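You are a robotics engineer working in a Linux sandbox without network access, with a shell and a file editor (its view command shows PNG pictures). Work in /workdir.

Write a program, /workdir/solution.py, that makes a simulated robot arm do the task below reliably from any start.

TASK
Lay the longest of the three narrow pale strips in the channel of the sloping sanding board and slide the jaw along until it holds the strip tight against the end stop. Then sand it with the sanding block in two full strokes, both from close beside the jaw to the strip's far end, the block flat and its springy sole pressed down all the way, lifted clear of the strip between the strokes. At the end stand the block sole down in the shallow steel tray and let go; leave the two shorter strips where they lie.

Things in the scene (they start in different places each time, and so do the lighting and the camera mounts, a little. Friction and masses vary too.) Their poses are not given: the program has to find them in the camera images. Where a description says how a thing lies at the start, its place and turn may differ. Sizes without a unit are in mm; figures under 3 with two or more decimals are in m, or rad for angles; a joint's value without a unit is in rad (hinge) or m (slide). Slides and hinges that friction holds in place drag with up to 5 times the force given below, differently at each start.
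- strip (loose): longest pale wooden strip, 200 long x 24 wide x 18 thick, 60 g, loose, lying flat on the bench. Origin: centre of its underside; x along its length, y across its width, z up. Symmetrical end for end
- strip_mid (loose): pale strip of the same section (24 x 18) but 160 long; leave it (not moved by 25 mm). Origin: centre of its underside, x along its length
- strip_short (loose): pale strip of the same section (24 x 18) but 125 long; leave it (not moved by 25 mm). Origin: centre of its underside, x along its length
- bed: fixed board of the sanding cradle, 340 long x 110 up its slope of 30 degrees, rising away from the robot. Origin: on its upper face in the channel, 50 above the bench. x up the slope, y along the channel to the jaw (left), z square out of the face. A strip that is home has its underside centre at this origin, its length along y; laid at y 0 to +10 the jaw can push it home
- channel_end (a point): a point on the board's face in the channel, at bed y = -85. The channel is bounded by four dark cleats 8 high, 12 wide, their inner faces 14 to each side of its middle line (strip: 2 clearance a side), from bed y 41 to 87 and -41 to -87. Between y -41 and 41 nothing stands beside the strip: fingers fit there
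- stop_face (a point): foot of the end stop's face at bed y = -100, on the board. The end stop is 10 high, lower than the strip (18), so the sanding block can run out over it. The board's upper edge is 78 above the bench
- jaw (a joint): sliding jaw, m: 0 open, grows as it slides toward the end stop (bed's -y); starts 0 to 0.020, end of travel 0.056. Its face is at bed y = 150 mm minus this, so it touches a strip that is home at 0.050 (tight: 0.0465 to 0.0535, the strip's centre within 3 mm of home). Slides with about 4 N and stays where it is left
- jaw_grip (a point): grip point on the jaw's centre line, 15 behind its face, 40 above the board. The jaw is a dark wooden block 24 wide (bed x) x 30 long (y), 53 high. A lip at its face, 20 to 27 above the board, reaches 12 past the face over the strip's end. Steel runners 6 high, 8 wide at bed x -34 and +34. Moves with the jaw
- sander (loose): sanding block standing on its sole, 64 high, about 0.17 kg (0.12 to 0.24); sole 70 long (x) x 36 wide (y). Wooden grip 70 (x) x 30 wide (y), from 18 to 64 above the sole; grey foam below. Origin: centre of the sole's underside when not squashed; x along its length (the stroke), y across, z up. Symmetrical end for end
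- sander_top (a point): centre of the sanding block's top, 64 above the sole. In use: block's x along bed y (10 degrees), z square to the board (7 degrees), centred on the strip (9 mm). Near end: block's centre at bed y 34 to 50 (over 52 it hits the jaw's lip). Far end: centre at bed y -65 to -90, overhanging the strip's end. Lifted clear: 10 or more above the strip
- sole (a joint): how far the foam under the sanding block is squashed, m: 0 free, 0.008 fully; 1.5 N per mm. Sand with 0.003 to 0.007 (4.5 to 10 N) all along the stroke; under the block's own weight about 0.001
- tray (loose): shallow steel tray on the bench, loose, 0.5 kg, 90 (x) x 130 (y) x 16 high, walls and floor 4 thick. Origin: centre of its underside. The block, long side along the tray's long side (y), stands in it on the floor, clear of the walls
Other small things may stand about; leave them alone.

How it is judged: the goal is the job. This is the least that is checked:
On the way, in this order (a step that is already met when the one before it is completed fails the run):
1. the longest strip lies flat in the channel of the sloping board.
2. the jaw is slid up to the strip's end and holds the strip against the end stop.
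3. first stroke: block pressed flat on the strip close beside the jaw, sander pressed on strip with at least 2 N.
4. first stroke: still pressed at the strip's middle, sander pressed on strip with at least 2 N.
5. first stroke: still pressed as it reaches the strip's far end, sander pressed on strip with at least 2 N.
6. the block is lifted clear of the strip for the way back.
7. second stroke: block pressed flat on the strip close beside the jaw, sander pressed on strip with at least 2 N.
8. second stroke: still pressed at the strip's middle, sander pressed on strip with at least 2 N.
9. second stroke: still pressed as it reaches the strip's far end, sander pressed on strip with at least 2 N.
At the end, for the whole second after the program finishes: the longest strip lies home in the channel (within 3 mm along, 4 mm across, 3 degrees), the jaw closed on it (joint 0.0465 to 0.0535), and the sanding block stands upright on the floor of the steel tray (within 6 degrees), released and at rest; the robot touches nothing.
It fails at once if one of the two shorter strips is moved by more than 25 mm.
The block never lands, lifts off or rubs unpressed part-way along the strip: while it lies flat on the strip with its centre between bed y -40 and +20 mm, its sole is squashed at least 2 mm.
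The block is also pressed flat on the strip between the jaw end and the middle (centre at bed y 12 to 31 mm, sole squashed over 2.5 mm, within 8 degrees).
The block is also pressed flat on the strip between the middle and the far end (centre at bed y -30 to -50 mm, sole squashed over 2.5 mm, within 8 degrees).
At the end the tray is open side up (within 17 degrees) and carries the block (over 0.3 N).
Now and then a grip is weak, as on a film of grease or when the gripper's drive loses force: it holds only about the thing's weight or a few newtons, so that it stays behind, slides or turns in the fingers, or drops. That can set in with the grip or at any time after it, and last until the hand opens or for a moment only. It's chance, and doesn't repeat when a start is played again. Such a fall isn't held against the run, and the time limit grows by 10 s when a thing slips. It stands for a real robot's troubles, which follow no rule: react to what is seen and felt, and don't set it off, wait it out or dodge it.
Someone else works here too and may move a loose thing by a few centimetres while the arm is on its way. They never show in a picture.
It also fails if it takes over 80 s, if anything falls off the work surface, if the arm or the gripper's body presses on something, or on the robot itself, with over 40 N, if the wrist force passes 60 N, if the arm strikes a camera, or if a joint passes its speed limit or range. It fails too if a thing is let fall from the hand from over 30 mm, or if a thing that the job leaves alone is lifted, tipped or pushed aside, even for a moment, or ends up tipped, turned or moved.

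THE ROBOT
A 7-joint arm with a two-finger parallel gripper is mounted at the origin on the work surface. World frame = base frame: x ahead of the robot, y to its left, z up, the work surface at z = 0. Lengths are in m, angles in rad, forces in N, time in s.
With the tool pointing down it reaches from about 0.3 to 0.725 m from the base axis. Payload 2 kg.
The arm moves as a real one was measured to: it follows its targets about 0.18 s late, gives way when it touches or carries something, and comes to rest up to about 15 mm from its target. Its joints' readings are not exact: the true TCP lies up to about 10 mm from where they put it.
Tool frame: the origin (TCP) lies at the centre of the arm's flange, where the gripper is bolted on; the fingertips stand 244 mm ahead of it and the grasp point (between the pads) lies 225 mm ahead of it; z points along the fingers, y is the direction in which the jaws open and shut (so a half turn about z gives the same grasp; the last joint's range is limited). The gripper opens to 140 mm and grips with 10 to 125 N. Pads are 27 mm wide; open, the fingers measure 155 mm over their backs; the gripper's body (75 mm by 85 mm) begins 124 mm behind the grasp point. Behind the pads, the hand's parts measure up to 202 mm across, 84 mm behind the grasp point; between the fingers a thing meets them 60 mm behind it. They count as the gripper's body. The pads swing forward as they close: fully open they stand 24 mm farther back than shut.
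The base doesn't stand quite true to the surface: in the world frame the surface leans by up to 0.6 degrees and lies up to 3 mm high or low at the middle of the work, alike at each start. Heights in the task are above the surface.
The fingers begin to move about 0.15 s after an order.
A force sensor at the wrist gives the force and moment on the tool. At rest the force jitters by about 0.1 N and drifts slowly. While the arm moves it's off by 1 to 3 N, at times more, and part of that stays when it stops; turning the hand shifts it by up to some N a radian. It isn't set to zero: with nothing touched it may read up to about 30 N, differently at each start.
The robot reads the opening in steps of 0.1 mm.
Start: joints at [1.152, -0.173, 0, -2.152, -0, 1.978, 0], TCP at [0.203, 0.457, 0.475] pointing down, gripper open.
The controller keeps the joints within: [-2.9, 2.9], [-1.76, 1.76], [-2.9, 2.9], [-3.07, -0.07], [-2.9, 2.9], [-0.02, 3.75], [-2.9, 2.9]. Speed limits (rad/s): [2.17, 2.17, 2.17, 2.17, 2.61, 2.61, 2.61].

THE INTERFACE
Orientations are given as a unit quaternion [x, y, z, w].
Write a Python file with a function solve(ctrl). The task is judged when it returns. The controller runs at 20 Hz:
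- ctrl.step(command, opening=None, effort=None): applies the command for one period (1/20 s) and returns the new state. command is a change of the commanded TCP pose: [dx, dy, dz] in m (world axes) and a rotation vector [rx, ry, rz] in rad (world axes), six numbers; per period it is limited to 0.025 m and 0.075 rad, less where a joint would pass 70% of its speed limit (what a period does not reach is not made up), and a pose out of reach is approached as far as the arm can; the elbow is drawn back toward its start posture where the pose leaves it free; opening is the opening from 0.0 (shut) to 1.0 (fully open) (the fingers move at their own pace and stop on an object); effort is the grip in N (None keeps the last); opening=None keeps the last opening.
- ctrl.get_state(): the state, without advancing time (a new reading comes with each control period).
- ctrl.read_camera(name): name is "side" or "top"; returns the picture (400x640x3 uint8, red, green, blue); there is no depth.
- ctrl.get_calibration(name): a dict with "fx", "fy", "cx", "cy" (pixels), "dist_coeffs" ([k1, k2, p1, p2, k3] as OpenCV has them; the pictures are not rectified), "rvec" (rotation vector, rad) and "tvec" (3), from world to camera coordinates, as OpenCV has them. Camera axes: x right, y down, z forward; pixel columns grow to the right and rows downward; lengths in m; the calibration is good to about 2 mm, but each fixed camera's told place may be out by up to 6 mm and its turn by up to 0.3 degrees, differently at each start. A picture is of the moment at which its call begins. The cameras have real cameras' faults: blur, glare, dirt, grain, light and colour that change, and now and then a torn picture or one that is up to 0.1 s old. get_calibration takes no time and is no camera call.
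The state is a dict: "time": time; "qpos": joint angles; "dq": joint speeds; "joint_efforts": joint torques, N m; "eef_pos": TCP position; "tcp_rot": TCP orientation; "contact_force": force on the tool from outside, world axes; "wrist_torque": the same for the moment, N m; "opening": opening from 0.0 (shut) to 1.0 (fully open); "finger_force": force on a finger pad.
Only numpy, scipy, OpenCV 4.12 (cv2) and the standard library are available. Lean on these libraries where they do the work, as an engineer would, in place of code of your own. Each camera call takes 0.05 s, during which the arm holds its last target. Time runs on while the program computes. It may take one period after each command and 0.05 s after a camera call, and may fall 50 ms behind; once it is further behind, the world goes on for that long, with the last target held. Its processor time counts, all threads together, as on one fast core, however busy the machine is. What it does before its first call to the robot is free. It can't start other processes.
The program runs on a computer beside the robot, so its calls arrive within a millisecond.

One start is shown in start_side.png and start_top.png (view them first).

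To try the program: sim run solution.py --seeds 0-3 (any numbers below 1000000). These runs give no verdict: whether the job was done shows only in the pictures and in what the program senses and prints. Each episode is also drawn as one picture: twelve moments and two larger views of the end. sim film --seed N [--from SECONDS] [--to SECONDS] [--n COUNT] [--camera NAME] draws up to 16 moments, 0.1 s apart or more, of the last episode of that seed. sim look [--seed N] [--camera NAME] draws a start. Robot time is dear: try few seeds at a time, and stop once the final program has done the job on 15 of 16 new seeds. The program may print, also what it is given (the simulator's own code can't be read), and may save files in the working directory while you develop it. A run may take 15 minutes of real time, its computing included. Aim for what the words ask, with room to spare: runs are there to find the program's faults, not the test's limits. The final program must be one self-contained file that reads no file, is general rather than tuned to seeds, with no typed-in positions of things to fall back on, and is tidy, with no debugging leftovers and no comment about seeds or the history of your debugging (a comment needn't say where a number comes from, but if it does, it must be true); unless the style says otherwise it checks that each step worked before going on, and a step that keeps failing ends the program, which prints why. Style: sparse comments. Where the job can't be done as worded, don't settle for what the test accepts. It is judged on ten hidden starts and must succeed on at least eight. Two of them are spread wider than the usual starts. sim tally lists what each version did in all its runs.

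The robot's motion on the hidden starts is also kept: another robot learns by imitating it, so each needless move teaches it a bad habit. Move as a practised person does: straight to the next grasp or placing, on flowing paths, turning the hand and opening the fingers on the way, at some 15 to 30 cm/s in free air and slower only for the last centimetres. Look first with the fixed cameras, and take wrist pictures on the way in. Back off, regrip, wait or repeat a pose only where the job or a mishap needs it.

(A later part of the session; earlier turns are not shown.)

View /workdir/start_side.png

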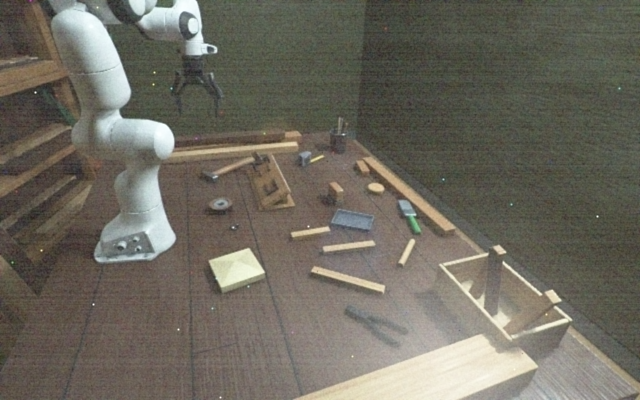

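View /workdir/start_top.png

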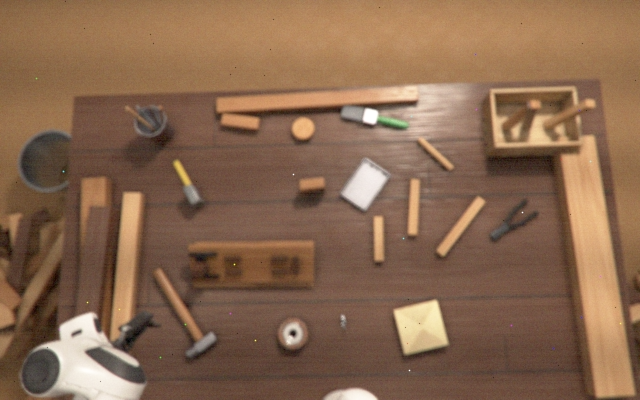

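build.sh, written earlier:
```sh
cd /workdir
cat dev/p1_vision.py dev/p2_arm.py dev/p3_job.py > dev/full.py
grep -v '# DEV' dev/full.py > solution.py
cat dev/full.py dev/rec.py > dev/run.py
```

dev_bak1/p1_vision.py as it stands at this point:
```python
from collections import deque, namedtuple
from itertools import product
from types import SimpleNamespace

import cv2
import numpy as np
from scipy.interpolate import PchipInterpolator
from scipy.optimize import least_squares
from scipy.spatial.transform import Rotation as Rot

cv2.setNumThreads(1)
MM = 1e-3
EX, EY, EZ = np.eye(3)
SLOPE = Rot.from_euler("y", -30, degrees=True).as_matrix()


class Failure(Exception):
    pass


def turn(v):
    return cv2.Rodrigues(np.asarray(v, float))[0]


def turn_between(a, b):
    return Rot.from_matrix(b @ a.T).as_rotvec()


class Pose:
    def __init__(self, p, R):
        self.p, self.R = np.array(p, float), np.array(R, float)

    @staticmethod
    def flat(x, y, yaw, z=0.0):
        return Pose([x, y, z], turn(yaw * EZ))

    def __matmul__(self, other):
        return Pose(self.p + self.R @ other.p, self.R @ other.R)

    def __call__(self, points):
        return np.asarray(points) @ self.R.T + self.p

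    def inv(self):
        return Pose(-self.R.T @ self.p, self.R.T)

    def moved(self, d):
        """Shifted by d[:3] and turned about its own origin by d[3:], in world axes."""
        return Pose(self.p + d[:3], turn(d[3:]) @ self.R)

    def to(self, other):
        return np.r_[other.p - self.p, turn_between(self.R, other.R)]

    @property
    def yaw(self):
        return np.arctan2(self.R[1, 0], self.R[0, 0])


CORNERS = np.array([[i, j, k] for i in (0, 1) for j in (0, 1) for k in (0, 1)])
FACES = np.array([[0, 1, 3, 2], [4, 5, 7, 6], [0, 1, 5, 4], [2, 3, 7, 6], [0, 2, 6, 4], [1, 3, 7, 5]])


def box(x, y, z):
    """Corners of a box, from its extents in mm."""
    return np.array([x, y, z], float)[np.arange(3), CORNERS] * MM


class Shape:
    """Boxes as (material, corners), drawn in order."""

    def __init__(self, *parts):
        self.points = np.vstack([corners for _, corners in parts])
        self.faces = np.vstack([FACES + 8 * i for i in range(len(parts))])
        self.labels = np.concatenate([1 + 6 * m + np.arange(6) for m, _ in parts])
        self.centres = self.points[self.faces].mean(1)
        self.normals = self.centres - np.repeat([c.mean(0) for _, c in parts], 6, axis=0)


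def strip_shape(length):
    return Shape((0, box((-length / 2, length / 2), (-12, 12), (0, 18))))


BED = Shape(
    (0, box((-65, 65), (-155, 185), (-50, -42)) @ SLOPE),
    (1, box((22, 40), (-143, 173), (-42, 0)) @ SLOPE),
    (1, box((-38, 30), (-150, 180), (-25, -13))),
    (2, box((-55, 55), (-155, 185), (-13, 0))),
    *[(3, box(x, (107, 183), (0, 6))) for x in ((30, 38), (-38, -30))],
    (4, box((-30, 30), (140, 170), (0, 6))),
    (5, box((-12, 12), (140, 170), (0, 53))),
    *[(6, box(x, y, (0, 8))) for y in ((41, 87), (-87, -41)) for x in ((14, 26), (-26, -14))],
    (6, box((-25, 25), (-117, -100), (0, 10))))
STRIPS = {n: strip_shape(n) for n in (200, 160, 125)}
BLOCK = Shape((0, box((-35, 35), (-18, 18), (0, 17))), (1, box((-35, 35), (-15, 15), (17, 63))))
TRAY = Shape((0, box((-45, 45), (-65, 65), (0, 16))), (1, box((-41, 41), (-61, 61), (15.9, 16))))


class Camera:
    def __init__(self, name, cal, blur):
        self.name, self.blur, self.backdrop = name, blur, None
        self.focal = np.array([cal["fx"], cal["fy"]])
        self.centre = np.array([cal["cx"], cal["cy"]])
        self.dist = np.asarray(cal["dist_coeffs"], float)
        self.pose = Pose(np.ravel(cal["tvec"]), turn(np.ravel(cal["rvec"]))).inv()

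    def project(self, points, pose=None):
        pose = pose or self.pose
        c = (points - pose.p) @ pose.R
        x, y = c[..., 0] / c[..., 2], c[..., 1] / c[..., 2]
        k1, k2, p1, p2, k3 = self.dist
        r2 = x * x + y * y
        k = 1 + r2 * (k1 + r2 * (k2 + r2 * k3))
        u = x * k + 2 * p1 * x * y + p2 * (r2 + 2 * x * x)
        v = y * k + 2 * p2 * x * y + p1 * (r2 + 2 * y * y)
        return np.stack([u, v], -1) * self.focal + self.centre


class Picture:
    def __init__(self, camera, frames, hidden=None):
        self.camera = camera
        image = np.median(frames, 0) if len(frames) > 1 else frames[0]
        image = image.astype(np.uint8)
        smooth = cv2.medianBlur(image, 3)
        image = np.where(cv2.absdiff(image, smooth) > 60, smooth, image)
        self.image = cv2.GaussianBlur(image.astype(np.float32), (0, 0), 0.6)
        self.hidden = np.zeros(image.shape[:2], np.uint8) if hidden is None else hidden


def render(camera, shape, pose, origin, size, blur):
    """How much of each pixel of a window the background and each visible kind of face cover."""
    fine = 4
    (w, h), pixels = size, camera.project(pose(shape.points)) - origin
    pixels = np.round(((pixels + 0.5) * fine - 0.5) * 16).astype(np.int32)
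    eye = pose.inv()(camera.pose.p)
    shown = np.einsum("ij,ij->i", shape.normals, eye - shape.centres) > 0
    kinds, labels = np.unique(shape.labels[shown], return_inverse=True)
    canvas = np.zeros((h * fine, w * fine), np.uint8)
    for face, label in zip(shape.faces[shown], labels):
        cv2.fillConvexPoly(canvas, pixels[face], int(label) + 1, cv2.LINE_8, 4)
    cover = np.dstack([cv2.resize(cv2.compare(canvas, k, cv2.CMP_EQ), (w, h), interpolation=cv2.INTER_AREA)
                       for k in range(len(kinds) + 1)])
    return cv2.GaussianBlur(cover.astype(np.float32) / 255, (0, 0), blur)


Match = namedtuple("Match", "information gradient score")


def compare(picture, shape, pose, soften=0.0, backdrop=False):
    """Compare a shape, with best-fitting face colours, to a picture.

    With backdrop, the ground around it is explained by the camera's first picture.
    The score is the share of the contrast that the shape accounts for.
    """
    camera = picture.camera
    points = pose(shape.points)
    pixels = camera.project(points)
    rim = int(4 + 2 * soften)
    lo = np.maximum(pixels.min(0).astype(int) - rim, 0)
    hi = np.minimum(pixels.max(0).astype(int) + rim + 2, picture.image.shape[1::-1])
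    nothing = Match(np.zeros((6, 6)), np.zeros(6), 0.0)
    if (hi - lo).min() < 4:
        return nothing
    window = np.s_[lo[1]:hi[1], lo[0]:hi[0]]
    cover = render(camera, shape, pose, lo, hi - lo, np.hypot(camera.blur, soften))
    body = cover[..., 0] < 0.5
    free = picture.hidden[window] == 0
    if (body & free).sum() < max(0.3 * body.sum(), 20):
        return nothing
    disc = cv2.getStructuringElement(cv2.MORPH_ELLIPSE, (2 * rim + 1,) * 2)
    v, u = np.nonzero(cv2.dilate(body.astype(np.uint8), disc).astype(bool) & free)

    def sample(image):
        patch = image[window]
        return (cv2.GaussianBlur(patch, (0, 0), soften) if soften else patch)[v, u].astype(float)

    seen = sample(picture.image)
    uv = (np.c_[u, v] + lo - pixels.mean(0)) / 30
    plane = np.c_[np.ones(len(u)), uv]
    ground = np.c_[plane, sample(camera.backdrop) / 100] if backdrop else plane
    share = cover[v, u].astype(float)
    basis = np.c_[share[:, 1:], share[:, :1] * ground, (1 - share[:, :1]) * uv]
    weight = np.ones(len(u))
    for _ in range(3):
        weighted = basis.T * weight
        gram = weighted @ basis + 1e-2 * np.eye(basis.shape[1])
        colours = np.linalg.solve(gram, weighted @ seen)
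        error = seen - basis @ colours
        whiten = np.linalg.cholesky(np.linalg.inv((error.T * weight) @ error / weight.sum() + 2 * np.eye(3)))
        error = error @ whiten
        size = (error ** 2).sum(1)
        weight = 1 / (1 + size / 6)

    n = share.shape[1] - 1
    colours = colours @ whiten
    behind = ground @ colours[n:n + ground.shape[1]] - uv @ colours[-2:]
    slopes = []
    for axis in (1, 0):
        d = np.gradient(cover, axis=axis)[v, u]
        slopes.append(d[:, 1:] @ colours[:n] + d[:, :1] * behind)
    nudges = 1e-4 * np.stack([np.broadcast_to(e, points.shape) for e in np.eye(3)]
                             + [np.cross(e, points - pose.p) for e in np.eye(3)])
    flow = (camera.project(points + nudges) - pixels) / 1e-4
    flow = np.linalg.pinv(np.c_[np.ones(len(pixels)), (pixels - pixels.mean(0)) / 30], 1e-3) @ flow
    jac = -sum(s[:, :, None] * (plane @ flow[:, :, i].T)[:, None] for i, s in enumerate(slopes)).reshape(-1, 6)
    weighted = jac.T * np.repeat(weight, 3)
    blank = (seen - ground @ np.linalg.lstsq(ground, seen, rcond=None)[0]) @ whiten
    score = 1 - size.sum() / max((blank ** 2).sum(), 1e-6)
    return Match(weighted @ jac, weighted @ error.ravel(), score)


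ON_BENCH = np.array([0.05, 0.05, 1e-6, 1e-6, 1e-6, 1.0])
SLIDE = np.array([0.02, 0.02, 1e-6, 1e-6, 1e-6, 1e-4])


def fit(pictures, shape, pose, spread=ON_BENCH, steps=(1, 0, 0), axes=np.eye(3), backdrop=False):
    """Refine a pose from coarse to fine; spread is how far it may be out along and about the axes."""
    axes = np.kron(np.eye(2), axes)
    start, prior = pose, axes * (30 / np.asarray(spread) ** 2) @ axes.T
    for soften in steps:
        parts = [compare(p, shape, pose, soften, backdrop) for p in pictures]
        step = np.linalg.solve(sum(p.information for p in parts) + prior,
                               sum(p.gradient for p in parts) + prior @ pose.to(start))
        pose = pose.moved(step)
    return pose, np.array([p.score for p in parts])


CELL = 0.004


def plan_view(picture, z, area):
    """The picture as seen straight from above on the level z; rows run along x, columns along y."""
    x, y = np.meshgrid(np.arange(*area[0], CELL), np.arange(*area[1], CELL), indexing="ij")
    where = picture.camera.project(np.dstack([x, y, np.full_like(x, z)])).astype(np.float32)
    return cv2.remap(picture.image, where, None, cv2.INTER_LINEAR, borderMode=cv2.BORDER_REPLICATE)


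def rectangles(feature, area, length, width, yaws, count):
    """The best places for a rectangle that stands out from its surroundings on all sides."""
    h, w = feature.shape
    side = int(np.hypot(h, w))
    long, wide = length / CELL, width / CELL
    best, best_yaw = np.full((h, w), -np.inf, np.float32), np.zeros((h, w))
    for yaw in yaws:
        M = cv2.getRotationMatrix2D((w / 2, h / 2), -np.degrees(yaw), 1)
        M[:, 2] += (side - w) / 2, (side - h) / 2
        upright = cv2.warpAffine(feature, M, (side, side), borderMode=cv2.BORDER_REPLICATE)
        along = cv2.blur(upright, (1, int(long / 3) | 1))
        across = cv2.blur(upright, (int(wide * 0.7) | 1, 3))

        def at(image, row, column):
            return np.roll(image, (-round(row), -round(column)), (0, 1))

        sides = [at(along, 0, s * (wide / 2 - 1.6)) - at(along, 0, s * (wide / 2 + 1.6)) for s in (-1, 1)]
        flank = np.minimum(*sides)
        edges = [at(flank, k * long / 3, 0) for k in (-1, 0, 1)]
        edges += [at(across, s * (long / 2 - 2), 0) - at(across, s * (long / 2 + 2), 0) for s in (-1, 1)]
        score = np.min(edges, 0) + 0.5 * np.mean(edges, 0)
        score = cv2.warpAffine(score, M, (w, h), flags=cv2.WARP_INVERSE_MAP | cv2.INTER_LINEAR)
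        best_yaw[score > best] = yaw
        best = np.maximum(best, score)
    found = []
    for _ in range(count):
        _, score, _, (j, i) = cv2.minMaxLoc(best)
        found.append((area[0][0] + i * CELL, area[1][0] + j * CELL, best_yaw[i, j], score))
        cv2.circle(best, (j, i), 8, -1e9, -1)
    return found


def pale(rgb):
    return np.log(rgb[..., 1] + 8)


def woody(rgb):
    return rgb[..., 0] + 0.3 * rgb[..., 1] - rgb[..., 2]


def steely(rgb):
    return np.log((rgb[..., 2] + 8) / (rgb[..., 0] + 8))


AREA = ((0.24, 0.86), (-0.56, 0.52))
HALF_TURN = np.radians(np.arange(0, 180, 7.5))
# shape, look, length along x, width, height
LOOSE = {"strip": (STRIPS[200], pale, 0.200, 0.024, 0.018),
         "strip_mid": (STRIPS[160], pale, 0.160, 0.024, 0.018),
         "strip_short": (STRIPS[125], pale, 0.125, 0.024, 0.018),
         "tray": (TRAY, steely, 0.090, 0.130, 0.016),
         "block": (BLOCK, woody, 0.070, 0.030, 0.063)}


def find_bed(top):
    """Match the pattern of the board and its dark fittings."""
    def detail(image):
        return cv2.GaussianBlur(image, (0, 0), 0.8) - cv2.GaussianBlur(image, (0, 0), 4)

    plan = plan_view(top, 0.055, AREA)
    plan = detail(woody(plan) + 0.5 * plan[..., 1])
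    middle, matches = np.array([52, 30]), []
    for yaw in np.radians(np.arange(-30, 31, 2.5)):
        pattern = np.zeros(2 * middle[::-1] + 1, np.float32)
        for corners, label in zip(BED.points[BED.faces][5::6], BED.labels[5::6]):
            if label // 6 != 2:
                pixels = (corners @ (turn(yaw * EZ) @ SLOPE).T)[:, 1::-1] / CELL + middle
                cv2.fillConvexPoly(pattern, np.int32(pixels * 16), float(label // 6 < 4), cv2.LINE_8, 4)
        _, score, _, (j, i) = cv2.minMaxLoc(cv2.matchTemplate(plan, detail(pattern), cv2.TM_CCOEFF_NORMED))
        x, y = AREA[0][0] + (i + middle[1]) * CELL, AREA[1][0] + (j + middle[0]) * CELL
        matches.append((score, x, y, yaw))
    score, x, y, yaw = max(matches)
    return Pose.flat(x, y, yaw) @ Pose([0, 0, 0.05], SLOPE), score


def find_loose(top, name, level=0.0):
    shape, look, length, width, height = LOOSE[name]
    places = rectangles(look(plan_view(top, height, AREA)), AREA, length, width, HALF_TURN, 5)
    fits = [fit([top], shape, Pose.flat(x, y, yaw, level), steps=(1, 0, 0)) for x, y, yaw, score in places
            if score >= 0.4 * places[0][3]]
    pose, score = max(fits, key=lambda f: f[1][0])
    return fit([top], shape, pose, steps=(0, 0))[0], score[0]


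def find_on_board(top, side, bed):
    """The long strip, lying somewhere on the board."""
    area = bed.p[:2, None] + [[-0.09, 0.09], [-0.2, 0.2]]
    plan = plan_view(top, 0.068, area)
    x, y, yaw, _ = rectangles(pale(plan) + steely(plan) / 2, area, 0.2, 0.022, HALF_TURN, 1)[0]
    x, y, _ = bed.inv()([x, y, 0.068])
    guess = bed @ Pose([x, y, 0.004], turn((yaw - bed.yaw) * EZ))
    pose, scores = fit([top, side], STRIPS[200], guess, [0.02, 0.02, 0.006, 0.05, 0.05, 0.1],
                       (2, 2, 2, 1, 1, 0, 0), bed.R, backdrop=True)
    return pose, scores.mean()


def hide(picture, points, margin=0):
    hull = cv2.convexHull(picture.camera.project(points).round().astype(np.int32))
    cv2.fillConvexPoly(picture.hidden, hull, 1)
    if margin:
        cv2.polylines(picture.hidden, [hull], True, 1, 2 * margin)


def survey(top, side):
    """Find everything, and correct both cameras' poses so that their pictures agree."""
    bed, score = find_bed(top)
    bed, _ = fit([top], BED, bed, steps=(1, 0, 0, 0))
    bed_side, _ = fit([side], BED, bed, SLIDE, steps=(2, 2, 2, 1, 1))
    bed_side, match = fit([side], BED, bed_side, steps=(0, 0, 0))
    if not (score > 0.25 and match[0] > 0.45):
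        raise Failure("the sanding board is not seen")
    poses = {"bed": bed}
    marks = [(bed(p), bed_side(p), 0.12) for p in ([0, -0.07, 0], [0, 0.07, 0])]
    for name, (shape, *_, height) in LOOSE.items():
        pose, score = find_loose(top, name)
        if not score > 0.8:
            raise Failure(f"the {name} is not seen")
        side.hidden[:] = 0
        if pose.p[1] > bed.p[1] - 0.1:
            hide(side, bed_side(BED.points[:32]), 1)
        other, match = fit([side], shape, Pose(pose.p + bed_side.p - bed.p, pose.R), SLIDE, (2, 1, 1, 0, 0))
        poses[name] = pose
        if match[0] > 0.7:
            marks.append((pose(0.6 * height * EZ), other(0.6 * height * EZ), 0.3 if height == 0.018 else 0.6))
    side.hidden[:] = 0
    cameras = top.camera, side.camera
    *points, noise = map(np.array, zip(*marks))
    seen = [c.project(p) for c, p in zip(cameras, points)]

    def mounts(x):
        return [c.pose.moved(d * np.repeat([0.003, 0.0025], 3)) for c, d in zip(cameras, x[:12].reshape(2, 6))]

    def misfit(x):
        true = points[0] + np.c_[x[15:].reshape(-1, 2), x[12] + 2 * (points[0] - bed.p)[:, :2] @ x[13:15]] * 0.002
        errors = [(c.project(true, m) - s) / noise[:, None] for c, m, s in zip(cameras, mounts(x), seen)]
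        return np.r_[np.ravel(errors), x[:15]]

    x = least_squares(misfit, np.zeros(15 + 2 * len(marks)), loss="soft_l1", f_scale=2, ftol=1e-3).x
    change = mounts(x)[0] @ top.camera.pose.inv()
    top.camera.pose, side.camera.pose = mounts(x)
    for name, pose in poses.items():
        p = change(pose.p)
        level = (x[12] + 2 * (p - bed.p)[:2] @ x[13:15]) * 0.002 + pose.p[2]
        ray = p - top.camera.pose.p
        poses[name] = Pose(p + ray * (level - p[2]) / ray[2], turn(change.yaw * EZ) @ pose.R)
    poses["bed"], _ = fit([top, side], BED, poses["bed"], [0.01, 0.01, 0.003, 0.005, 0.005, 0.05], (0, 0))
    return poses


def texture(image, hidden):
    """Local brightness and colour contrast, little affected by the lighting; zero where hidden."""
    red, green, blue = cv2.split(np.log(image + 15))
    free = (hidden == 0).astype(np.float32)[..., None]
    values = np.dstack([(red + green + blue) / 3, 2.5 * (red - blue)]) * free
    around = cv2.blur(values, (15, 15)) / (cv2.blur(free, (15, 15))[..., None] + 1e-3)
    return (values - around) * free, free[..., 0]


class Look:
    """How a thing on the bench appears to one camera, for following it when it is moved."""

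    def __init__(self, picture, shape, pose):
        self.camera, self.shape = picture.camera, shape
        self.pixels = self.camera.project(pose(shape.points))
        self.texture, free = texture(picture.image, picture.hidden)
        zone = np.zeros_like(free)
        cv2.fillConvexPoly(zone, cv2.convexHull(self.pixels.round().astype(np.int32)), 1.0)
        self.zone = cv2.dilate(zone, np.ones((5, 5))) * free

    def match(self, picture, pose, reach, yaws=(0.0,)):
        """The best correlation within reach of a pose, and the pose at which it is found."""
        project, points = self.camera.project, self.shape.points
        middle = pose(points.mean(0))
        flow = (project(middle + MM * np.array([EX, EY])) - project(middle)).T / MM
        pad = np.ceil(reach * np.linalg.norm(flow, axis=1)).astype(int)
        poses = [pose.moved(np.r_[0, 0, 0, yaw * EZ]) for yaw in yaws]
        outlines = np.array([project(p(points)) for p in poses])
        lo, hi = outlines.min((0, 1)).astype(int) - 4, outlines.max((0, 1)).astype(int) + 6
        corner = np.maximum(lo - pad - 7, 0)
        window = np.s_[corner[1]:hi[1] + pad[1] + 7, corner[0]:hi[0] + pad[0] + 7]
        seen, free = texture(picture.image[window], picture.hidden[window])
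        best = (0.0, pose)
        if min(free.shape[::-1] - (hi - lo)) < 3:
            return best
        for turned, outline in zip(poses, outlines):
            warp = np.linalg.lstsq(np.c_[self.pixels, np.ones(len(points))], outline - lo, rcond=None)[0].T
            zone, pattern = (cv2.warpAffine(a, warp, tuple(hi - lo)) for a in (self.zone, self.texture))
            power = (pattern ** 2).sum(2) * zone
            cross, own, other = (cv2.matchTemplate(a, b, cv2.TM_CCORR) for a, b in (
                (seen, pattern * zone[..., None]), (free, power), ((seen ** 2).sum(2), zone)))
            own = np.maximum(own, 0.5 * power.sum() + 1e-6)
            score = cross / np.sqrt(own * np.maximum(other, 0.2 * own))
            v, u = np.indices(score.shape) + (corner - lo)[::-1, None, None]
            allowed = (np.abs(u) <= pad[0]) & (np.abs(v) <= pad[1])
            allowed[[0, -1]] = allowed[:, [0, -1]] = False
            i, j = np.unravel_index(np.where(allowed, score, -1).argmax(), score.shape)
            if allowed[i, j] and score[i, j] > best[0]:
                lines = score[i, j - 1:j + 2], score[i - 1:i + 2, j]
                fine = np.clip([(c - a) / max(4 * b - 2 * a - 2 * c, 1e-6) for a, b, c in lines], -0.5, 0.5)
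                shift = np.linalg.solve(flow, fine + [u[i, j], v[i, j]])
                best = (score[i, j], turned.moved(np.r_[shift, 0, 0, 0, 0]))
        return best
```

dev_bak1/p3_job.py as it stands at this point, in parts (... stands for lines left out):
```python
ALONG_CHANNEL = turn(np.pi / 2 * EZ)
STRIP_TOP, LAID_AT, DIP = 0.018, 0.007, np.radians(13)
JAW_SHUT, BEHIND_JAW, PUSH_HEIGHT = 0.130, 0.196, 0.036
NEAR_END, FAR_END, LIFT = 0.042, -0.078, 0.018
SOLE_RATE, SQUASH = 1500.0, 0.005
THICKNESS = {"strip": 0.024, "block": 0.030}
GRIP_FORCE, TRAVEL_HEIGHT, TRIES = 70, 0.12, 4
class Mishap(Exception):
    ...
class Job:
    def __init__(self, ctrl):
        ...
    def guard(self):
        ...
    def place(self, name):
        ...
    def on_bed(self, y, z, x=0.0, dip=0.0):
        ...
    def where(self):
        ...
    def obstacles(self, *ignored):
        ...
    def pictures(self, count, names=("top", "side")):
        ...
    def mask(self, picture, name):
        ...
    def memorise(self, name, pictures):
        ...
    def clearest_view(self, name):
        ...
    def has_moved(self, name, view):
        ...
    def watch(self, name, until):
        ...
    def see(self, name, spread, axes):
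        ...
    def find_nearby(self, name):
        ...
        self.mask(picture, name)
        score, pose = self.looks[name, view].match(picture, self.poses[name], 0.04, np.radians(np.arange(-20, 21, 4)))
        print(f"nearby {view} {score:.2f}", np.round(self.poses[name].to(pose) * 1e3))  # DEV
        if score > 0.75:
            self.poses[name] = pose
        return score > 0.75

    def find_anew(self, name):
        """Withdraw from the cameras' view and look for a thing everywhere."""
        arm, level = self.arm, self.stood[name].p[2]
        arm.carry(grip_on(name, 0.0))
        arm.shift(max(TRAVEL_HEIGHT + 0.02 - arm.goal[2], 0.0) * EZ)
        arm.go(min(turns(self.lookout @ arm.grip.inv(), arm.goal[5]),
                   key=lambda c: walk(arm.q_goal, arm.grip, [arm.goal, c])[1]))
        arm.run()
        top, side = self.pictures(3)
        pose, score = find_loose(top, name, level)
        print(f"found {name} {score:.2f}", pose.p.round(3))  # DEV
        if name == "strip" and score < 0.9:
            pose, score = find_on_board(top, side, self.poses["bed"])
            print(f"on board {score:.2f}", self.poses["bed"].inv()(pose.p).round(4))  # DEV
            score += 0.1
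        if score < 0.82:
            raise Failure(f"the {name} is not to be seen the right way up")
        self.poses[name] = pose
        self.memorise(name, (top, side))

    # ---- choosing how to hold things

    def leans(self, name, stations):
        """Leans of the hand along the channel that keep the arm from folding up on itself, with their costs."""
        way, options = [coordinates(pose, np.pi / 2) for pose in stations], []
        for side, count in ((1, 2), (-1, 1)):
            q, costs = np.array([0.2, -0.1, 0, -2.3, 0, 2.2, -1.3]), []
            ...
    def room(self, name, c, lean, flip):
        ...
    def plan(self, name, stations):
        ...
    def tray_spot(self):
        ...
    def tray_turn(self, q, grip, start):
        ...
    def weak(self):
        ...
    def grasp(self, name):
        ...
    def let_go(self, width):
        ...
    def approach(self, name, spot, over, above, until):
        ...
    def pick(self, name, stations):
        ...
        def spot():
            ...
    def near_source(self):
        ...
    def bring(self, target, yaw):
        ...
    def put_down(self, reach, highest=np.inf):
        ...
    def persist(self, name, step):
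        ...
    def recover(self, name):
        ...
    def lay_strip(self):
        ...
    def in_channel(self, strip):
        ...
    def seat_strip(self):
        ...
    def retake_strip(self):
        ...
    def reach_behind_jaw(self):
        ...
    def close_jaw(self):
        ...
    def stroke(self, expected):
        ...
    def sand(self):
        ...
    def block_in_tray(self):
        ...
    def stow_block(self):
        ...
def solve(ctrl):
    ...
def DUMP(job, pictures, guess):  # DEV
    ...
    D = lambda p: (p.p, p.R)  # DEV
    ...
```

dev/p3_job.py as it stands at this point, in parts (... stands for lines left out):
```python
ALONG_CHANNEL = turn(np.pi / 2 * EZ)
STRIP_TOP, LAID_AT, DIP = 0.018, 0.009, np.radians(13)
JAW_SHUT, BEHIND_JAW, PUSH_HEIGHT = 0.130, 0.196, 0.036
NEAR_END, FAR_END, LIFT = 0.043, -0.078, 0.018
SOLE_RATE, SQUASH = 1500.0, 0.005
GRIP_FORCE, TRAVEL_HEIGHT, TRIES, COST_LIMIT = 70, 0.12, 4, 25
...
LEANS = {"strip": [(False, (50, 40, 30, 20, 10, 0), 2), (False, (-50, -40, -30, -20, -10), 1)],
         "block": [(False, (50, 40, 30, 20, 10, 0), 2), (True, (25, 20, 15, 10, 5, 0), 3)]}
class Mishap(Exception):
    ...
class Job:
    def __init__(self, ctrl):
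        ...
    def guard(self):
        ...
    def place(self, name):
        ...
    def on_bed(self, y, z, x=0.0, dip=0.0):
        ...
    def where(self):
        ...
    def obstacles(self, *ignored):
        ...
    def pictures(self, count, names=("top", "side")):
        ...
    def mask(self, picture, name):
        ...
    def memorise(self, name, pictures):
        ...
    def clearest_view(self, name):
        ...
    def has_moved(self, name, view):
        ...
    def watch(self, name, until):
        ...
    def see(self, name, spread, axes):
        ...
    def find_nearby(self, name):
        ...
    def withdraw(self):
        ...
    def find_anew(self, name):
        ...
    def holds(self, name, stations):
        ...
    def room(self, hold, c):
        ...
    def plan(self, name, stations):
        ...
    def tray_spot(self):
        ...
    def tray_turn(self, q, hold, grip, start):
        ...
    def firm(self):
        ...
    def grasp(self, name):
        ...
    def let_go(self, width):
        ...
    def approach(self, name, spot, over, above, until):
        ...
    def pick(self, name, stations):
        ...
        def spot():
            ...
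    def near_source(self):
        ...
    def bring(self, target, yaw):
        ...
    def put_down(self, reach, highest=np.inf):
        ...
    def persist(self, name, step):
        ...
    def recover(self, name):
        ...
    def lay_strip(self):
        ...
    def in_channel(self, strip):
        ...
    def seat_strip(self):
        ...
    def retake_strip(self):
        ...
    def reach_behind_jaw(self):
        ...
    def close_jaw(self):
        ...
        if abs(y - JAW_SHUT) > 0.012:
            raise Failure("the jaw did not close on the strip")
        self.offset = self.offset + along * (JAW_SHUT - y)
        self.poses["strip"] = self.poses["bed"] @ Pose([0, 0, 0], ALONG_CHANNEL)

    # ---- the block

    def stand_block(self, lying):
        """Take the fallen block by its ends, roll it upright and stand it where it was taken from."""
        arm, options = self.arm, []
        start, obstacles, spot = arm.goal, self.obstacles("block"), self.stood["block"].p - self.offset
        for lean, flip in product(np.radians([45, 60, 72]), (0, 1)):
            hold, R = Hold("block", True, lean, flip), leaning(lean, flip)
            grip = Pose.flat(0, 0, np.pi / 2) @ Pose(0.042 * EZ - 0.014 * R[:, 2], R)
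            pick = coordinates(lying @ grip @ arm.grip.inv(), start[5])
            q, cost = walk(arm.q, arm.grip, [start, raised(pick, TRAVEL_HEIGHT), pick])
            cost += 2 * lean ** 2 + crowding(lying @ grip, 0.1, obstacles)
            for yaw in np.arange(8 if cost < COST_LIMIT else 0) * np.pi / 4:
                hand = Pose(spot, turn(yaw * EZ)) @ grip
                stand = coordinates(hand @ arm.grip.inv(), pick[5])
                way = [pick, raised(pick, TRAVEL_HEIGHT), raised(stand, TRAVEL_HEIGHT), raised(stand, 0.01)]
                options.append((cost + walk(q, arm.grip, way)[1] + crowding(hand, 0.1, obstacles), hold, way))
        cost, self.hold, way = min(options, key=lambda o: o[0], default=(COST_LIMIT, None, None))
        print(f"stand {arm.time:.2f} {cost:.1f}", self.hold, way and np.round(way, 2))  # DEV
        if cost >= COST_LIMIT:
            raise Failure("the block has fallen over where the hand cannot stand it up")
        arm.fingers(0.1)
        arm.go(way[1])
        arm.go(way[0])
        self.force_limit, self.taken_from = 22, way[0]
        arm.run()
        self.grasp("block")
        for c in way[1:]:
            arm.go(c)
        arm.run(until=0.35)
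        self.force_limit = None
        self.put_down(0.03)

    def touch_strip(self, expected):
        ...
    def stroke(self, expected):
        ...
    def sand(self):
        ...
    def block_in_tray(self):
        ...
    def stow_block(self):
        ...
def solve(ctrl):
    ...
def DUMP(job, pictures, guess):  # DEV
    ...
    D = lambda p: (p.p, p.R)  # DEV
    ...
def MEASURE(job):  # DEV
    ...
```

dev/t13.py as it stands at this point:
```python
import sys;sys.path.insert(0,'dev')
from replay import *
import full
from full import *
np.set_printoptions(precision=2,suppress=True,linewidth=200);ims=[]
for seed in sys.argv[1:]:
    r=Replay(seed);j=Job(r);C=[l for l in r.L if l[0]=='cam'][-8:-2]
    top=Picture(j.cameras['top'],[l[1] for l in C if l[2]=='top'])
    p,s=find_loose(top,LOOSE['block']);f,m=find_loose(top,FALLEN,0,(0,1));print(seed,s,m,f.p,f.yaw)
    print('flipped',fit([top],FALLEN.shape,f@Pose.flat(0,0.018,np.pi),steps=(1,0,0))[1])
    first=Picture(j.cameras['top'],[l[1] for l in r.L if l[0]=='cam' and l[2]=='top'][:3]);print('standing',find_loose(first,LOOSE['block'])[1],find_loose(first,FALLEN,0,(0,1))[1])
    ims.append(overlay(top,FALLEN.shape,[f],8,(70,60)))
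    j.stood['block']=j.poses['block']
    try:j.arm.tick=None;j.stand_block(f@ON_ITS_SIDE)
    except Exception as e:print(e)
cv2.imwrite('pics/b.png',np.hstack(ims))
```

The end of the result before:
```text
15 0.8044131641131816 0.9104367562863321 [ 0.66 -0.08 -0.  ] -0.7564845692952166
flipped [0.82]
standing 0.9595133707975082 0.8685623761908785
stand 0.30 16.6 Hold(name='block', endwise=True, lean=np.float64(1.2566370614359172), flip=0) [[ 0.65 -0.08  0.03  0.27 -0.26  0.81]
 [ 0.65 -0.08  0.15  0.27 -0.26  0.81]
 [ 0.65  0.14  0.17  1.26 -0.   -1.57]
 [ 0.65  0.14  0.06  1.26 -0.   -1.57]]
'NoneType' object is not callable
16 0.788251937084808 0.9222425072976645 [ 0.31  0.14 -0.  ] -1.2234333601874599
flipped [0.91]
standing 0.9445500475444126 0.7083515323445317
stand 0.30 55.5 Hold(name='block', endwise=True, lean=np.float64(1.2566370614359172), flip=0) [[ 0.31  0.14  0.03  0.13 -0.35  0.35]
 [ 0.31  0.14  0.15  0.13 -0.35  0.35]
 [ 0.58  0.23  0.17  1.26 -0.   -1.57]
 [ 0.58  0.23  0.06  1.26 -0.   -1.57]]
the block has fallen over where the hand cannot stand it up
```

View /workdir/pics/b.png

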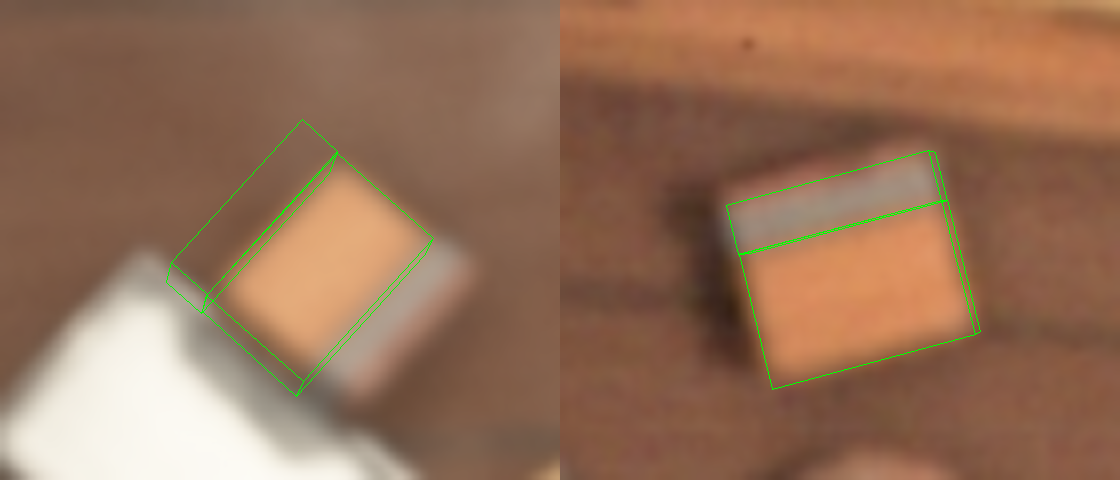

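```bash
cd /workdir && python3 - <<'E'
def sub(p,a,b,n=1):
    assert p.count(a)>=1,a
    return p.replace(a,b)
p=open('dev/p1_vision.py').read()
old=p[p.index('def find_loose('):p.index('def find_on_board(')]
p=p.replace(old,'''def find_loose(top, kind, level=0.0):
    places = rectangles(kind.colour(plan_view(top, kind.height, AREA)), AREA, kind.length, kind.width, HALF_TURN, 5)
    fits = [fit([top], kind.shape, Pose.flat(x, y, yaw, level)) for x, y, yaw, score in places
            if score >= min(0.4 * places[0][3], places[0][3])]
    pose, score = max(fits, key=lambda f: f[1][0])
    return fit([top], kind.shape, pose, steps=(0, 0))[0], score[0]


def find_fallen(top, level):
    """The block lying on its side; the grey foam tells which way its sole faces."""
    pose, _ = find_loose(top, FALLEN, level)
    spots = top.camera.project(pose([[0, 0.029, 0.033], [0, -0.029, 0.033]]))
    flip = np.argmax([steely(cv2.getRectSubPix(top.image, (1, 1), tuple(spot))) for spot in spots])
    pose, score = fit([top], FALLEN.shape, pose @ Pose.flat(0, 0, flip * np.pi))
    return pose @ ON_ITS_SIDE, score[0]


''')
open('dev/p1_vision.py','w').write(p)
p=open('dev/p3_job.py').read()
old=p[p.index('    def find_anew('):p.index('    # ---- choosing')]
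p=p.replace(old,'''    def find_anew(self, name):
        """Look for a thing everywhere; a block that lies on its side is stood up."""
        level = self.stood[name].p[2]
        for _ in range(3):
            top, side = self.withdraw()
            pose, score = find_loose(top, LOOSE[name], level)
            fallen, match = find_fallen(top, level) if name == "block" else (None, 0.0)
            print(f"found {self.arm.time:.2f} {name} {score:.2f}", pose.p.round(3), f"fallen {match:.2f}")  # DEV
            if match < max(score, 0.8):
                break
            self.stand_block(Pose(fallen.p - self.offset, fallen.R))
            score = 0.0
        if name == "strip" and score < 0.9:
            pose, score = find_on_board(top, side, self.poses["bed"])
            print(f"on board {score:.2f}", self.poses["bed"].inv()(pose.p).round(4))  # DEV
            score += 0.1
        if score < 0.85:
            raise Failure(f"the {name} is not to be seen in a pose from which it can be taken")
        self.poses[name] = pose
        self.memorise(name, (top, side))

''')
old=p[p.index('    def stand_block('):p.index('        cost, self.hold, way =')]
p=p.replace(old,'''    def stand_block(self, lying):
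        """Take the fallen block by its ends and stand it where it was taken from.

        If the hand cannot lean enough where it lies, it is only laid there, turned for the next try.
        """
        arm, options = self.arm, []
        start, obstacles, spot = arm.goal, self.obstacles("block"), self.stood["block"].p - self.offset
        upright = [Pose(spot, turn(yaw * EZ)) for yaw in np.arange(8) * np.pi / 4]
        handy = [Pose(spot, turn((np.arctan2(spot[1], spot[0]) + yaw) * EZ)) @ ON_ITS_SIDE for yaw in (0, np.pi)]
        for (degrees, ends), flip in product([(45, upright), (60, upright), (90, handy), (105, handy)], (0, 1)):
            hold = Hold("block", True, np.radians(degrees), flip)
            R = leaning(hold.lean, flip)
            grip = Pose.flat(0, 0, np.pi / 2) @ Pose(0.042 * EZ - 0.014 * R[:, 2], R)
            pick = coordinates(lying @ grip @ arm.grip.inv(), start[5])
            q, cost = walk(arm.q, arm.grip, [start, raised(pick, TRAVEL_HEIGHT), pick])
            cost += 3 * hold.lean ** 2 + crowding(lying @ grip, 0.1, obstacles)
            for end in ends if cost < COST_LIMIT else []:
                c = coordinates(end @ grip @ arm.grip.inv(), pick[5])
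                way = [pick, raised(pick, TRAVEL_HEIGHT), raised(c, TRAVEL_HEIGHT), raised(c, 0.01)]
                options.append((cost + walk(q, arm.grip, way)[1] + crowding(end @ grip, 0.1, obstacles), hold, way))
''')
open('dev/p3_job.py','w').write(p)
p=open('dev/t13.py').read()
p=sub(p,"f,m=find_loose(top,FALLEN,0,(0,1))","f,m=find_fallen(top,0);f=f@ON_ITS_SIDE.inv()").replace("find_loose(first,FALLEN,0,(0,1))","find_fallen(first,0)")
p=p.replace("cv2.imwrite","""import io,contextlib,re
rng=np.random.default_rng(0);out=[]
for k in range(40):
    j.stood['block']=b=Pose.flat(rng.uniform(.6,.7),rng.uniform(.18,.25),0);y=rng.uniform(0,6.28) if k%2 else np.arctan2(b.p[1],b.p[0])
    with contextlib.redirect_stdout(io.StringIO()) as o:
        try:j.arm.moves=[];j.stand_block(Pose.flat(*b.p[:2],y+(k%4==2)*np.pi)@ON_ITS_SIDE)
        except Exception:pass
    m=re.search(r'stand \\S+ (\\S+).*?float64\\(([\\d.]+)',o.getvalue());out.append((k%2,float(m[1]),round(float(m[2])*57.3)) if m else (k%2,99,0))
print(sorted(out))
cv2.imwrite""")
open('dev/t13.py','w').write(p)
E
sh dev/build.sh; OPENBLAS_NUM_THREADS=1 python3 dev/t13.py 15 16
```

```text
15 0.8044131641131816 0.9120815089248197 [ 0.66 -0.08 -0.  ] 2.3760142977796415
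flipped [0.83]
standing 0.9595133707975082 0.7771455964890063
stand 0.30 18.3 Hold(name='block', endwise=True, lean=np.float64(1.5707963267948966), flip=1) [[ 0.66 -0.08  0.03 -0.04  0.04  0.81]
 [ 0.66 -0.08  0.15 -0.04  0.04  0.81]
 [ 0.65  0.15  0.15 -0.06 -0.01  1.8 ]
 [ 0.65  0.15  0.04 -0.06 -0.01  1.8 ]]
'NoneType' object is not callable
16 0.788251937084808 0.9208325955804468 [ 0.31  0.14 -0.  ] -1.225811216628967
flipped [0.91]
standing 0.9445500475444126 0.7184540773527848
stand 0.30 13.7 Hold(name='block', endwise=True, lean=np.float64(1.5707963267948966), flip=0) [[ 0.31  0.14  0.03  0.02 -0.06  0.34]
 [ 0.31  0.14  0.15  0.02 -0.06  0.34]
 [ 0.58  0.24  0.15  0.06  0.02  1.97]
 [ 0.58  0.24  0.04  0.06  0.02  1.97]]
'NoneType' object is not callable
[(0, 6.1, 45), (0, 6.2, 45), (0, 6.2, 45), (0, 6.2, 45), (0, 6.3, 45), (0, 6.4, 45), (0, 6.4, 45), (0, 6.6, 45), (0, 6.6, 45), (0, 6.7, 45), (0, 6.7, 45), (0, 6.7, 45), (0, 6.7, 45), (0, 6.7, 45), (0, 6.7, 45), (0, 6.8, 45), (0, 7.0, 45), (0, 7.6, 60), (0, 7.6, 60), (0, 8.0, 60), (1, 6.1, 45), (1, 6.4, 45), (1, 6.6, 45), (1, 7.1, 45), (1, 7.2, 45), (1, 7.5, 45), (1, 7.6, 45), (1, 8.2, 45), (1, 8.3, 60), (1, 8.8, 60), (1, 10.6, 90), (1, 10.8, 90), (1, 11.0, 90), (1, 11.0, 90), (1, 11.1, 90), (1, 11.2, 90), (1, 11.5, 90), (1, 11.5, 90), (1, 11.5, 90), (1, 11.6, 90)]
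```

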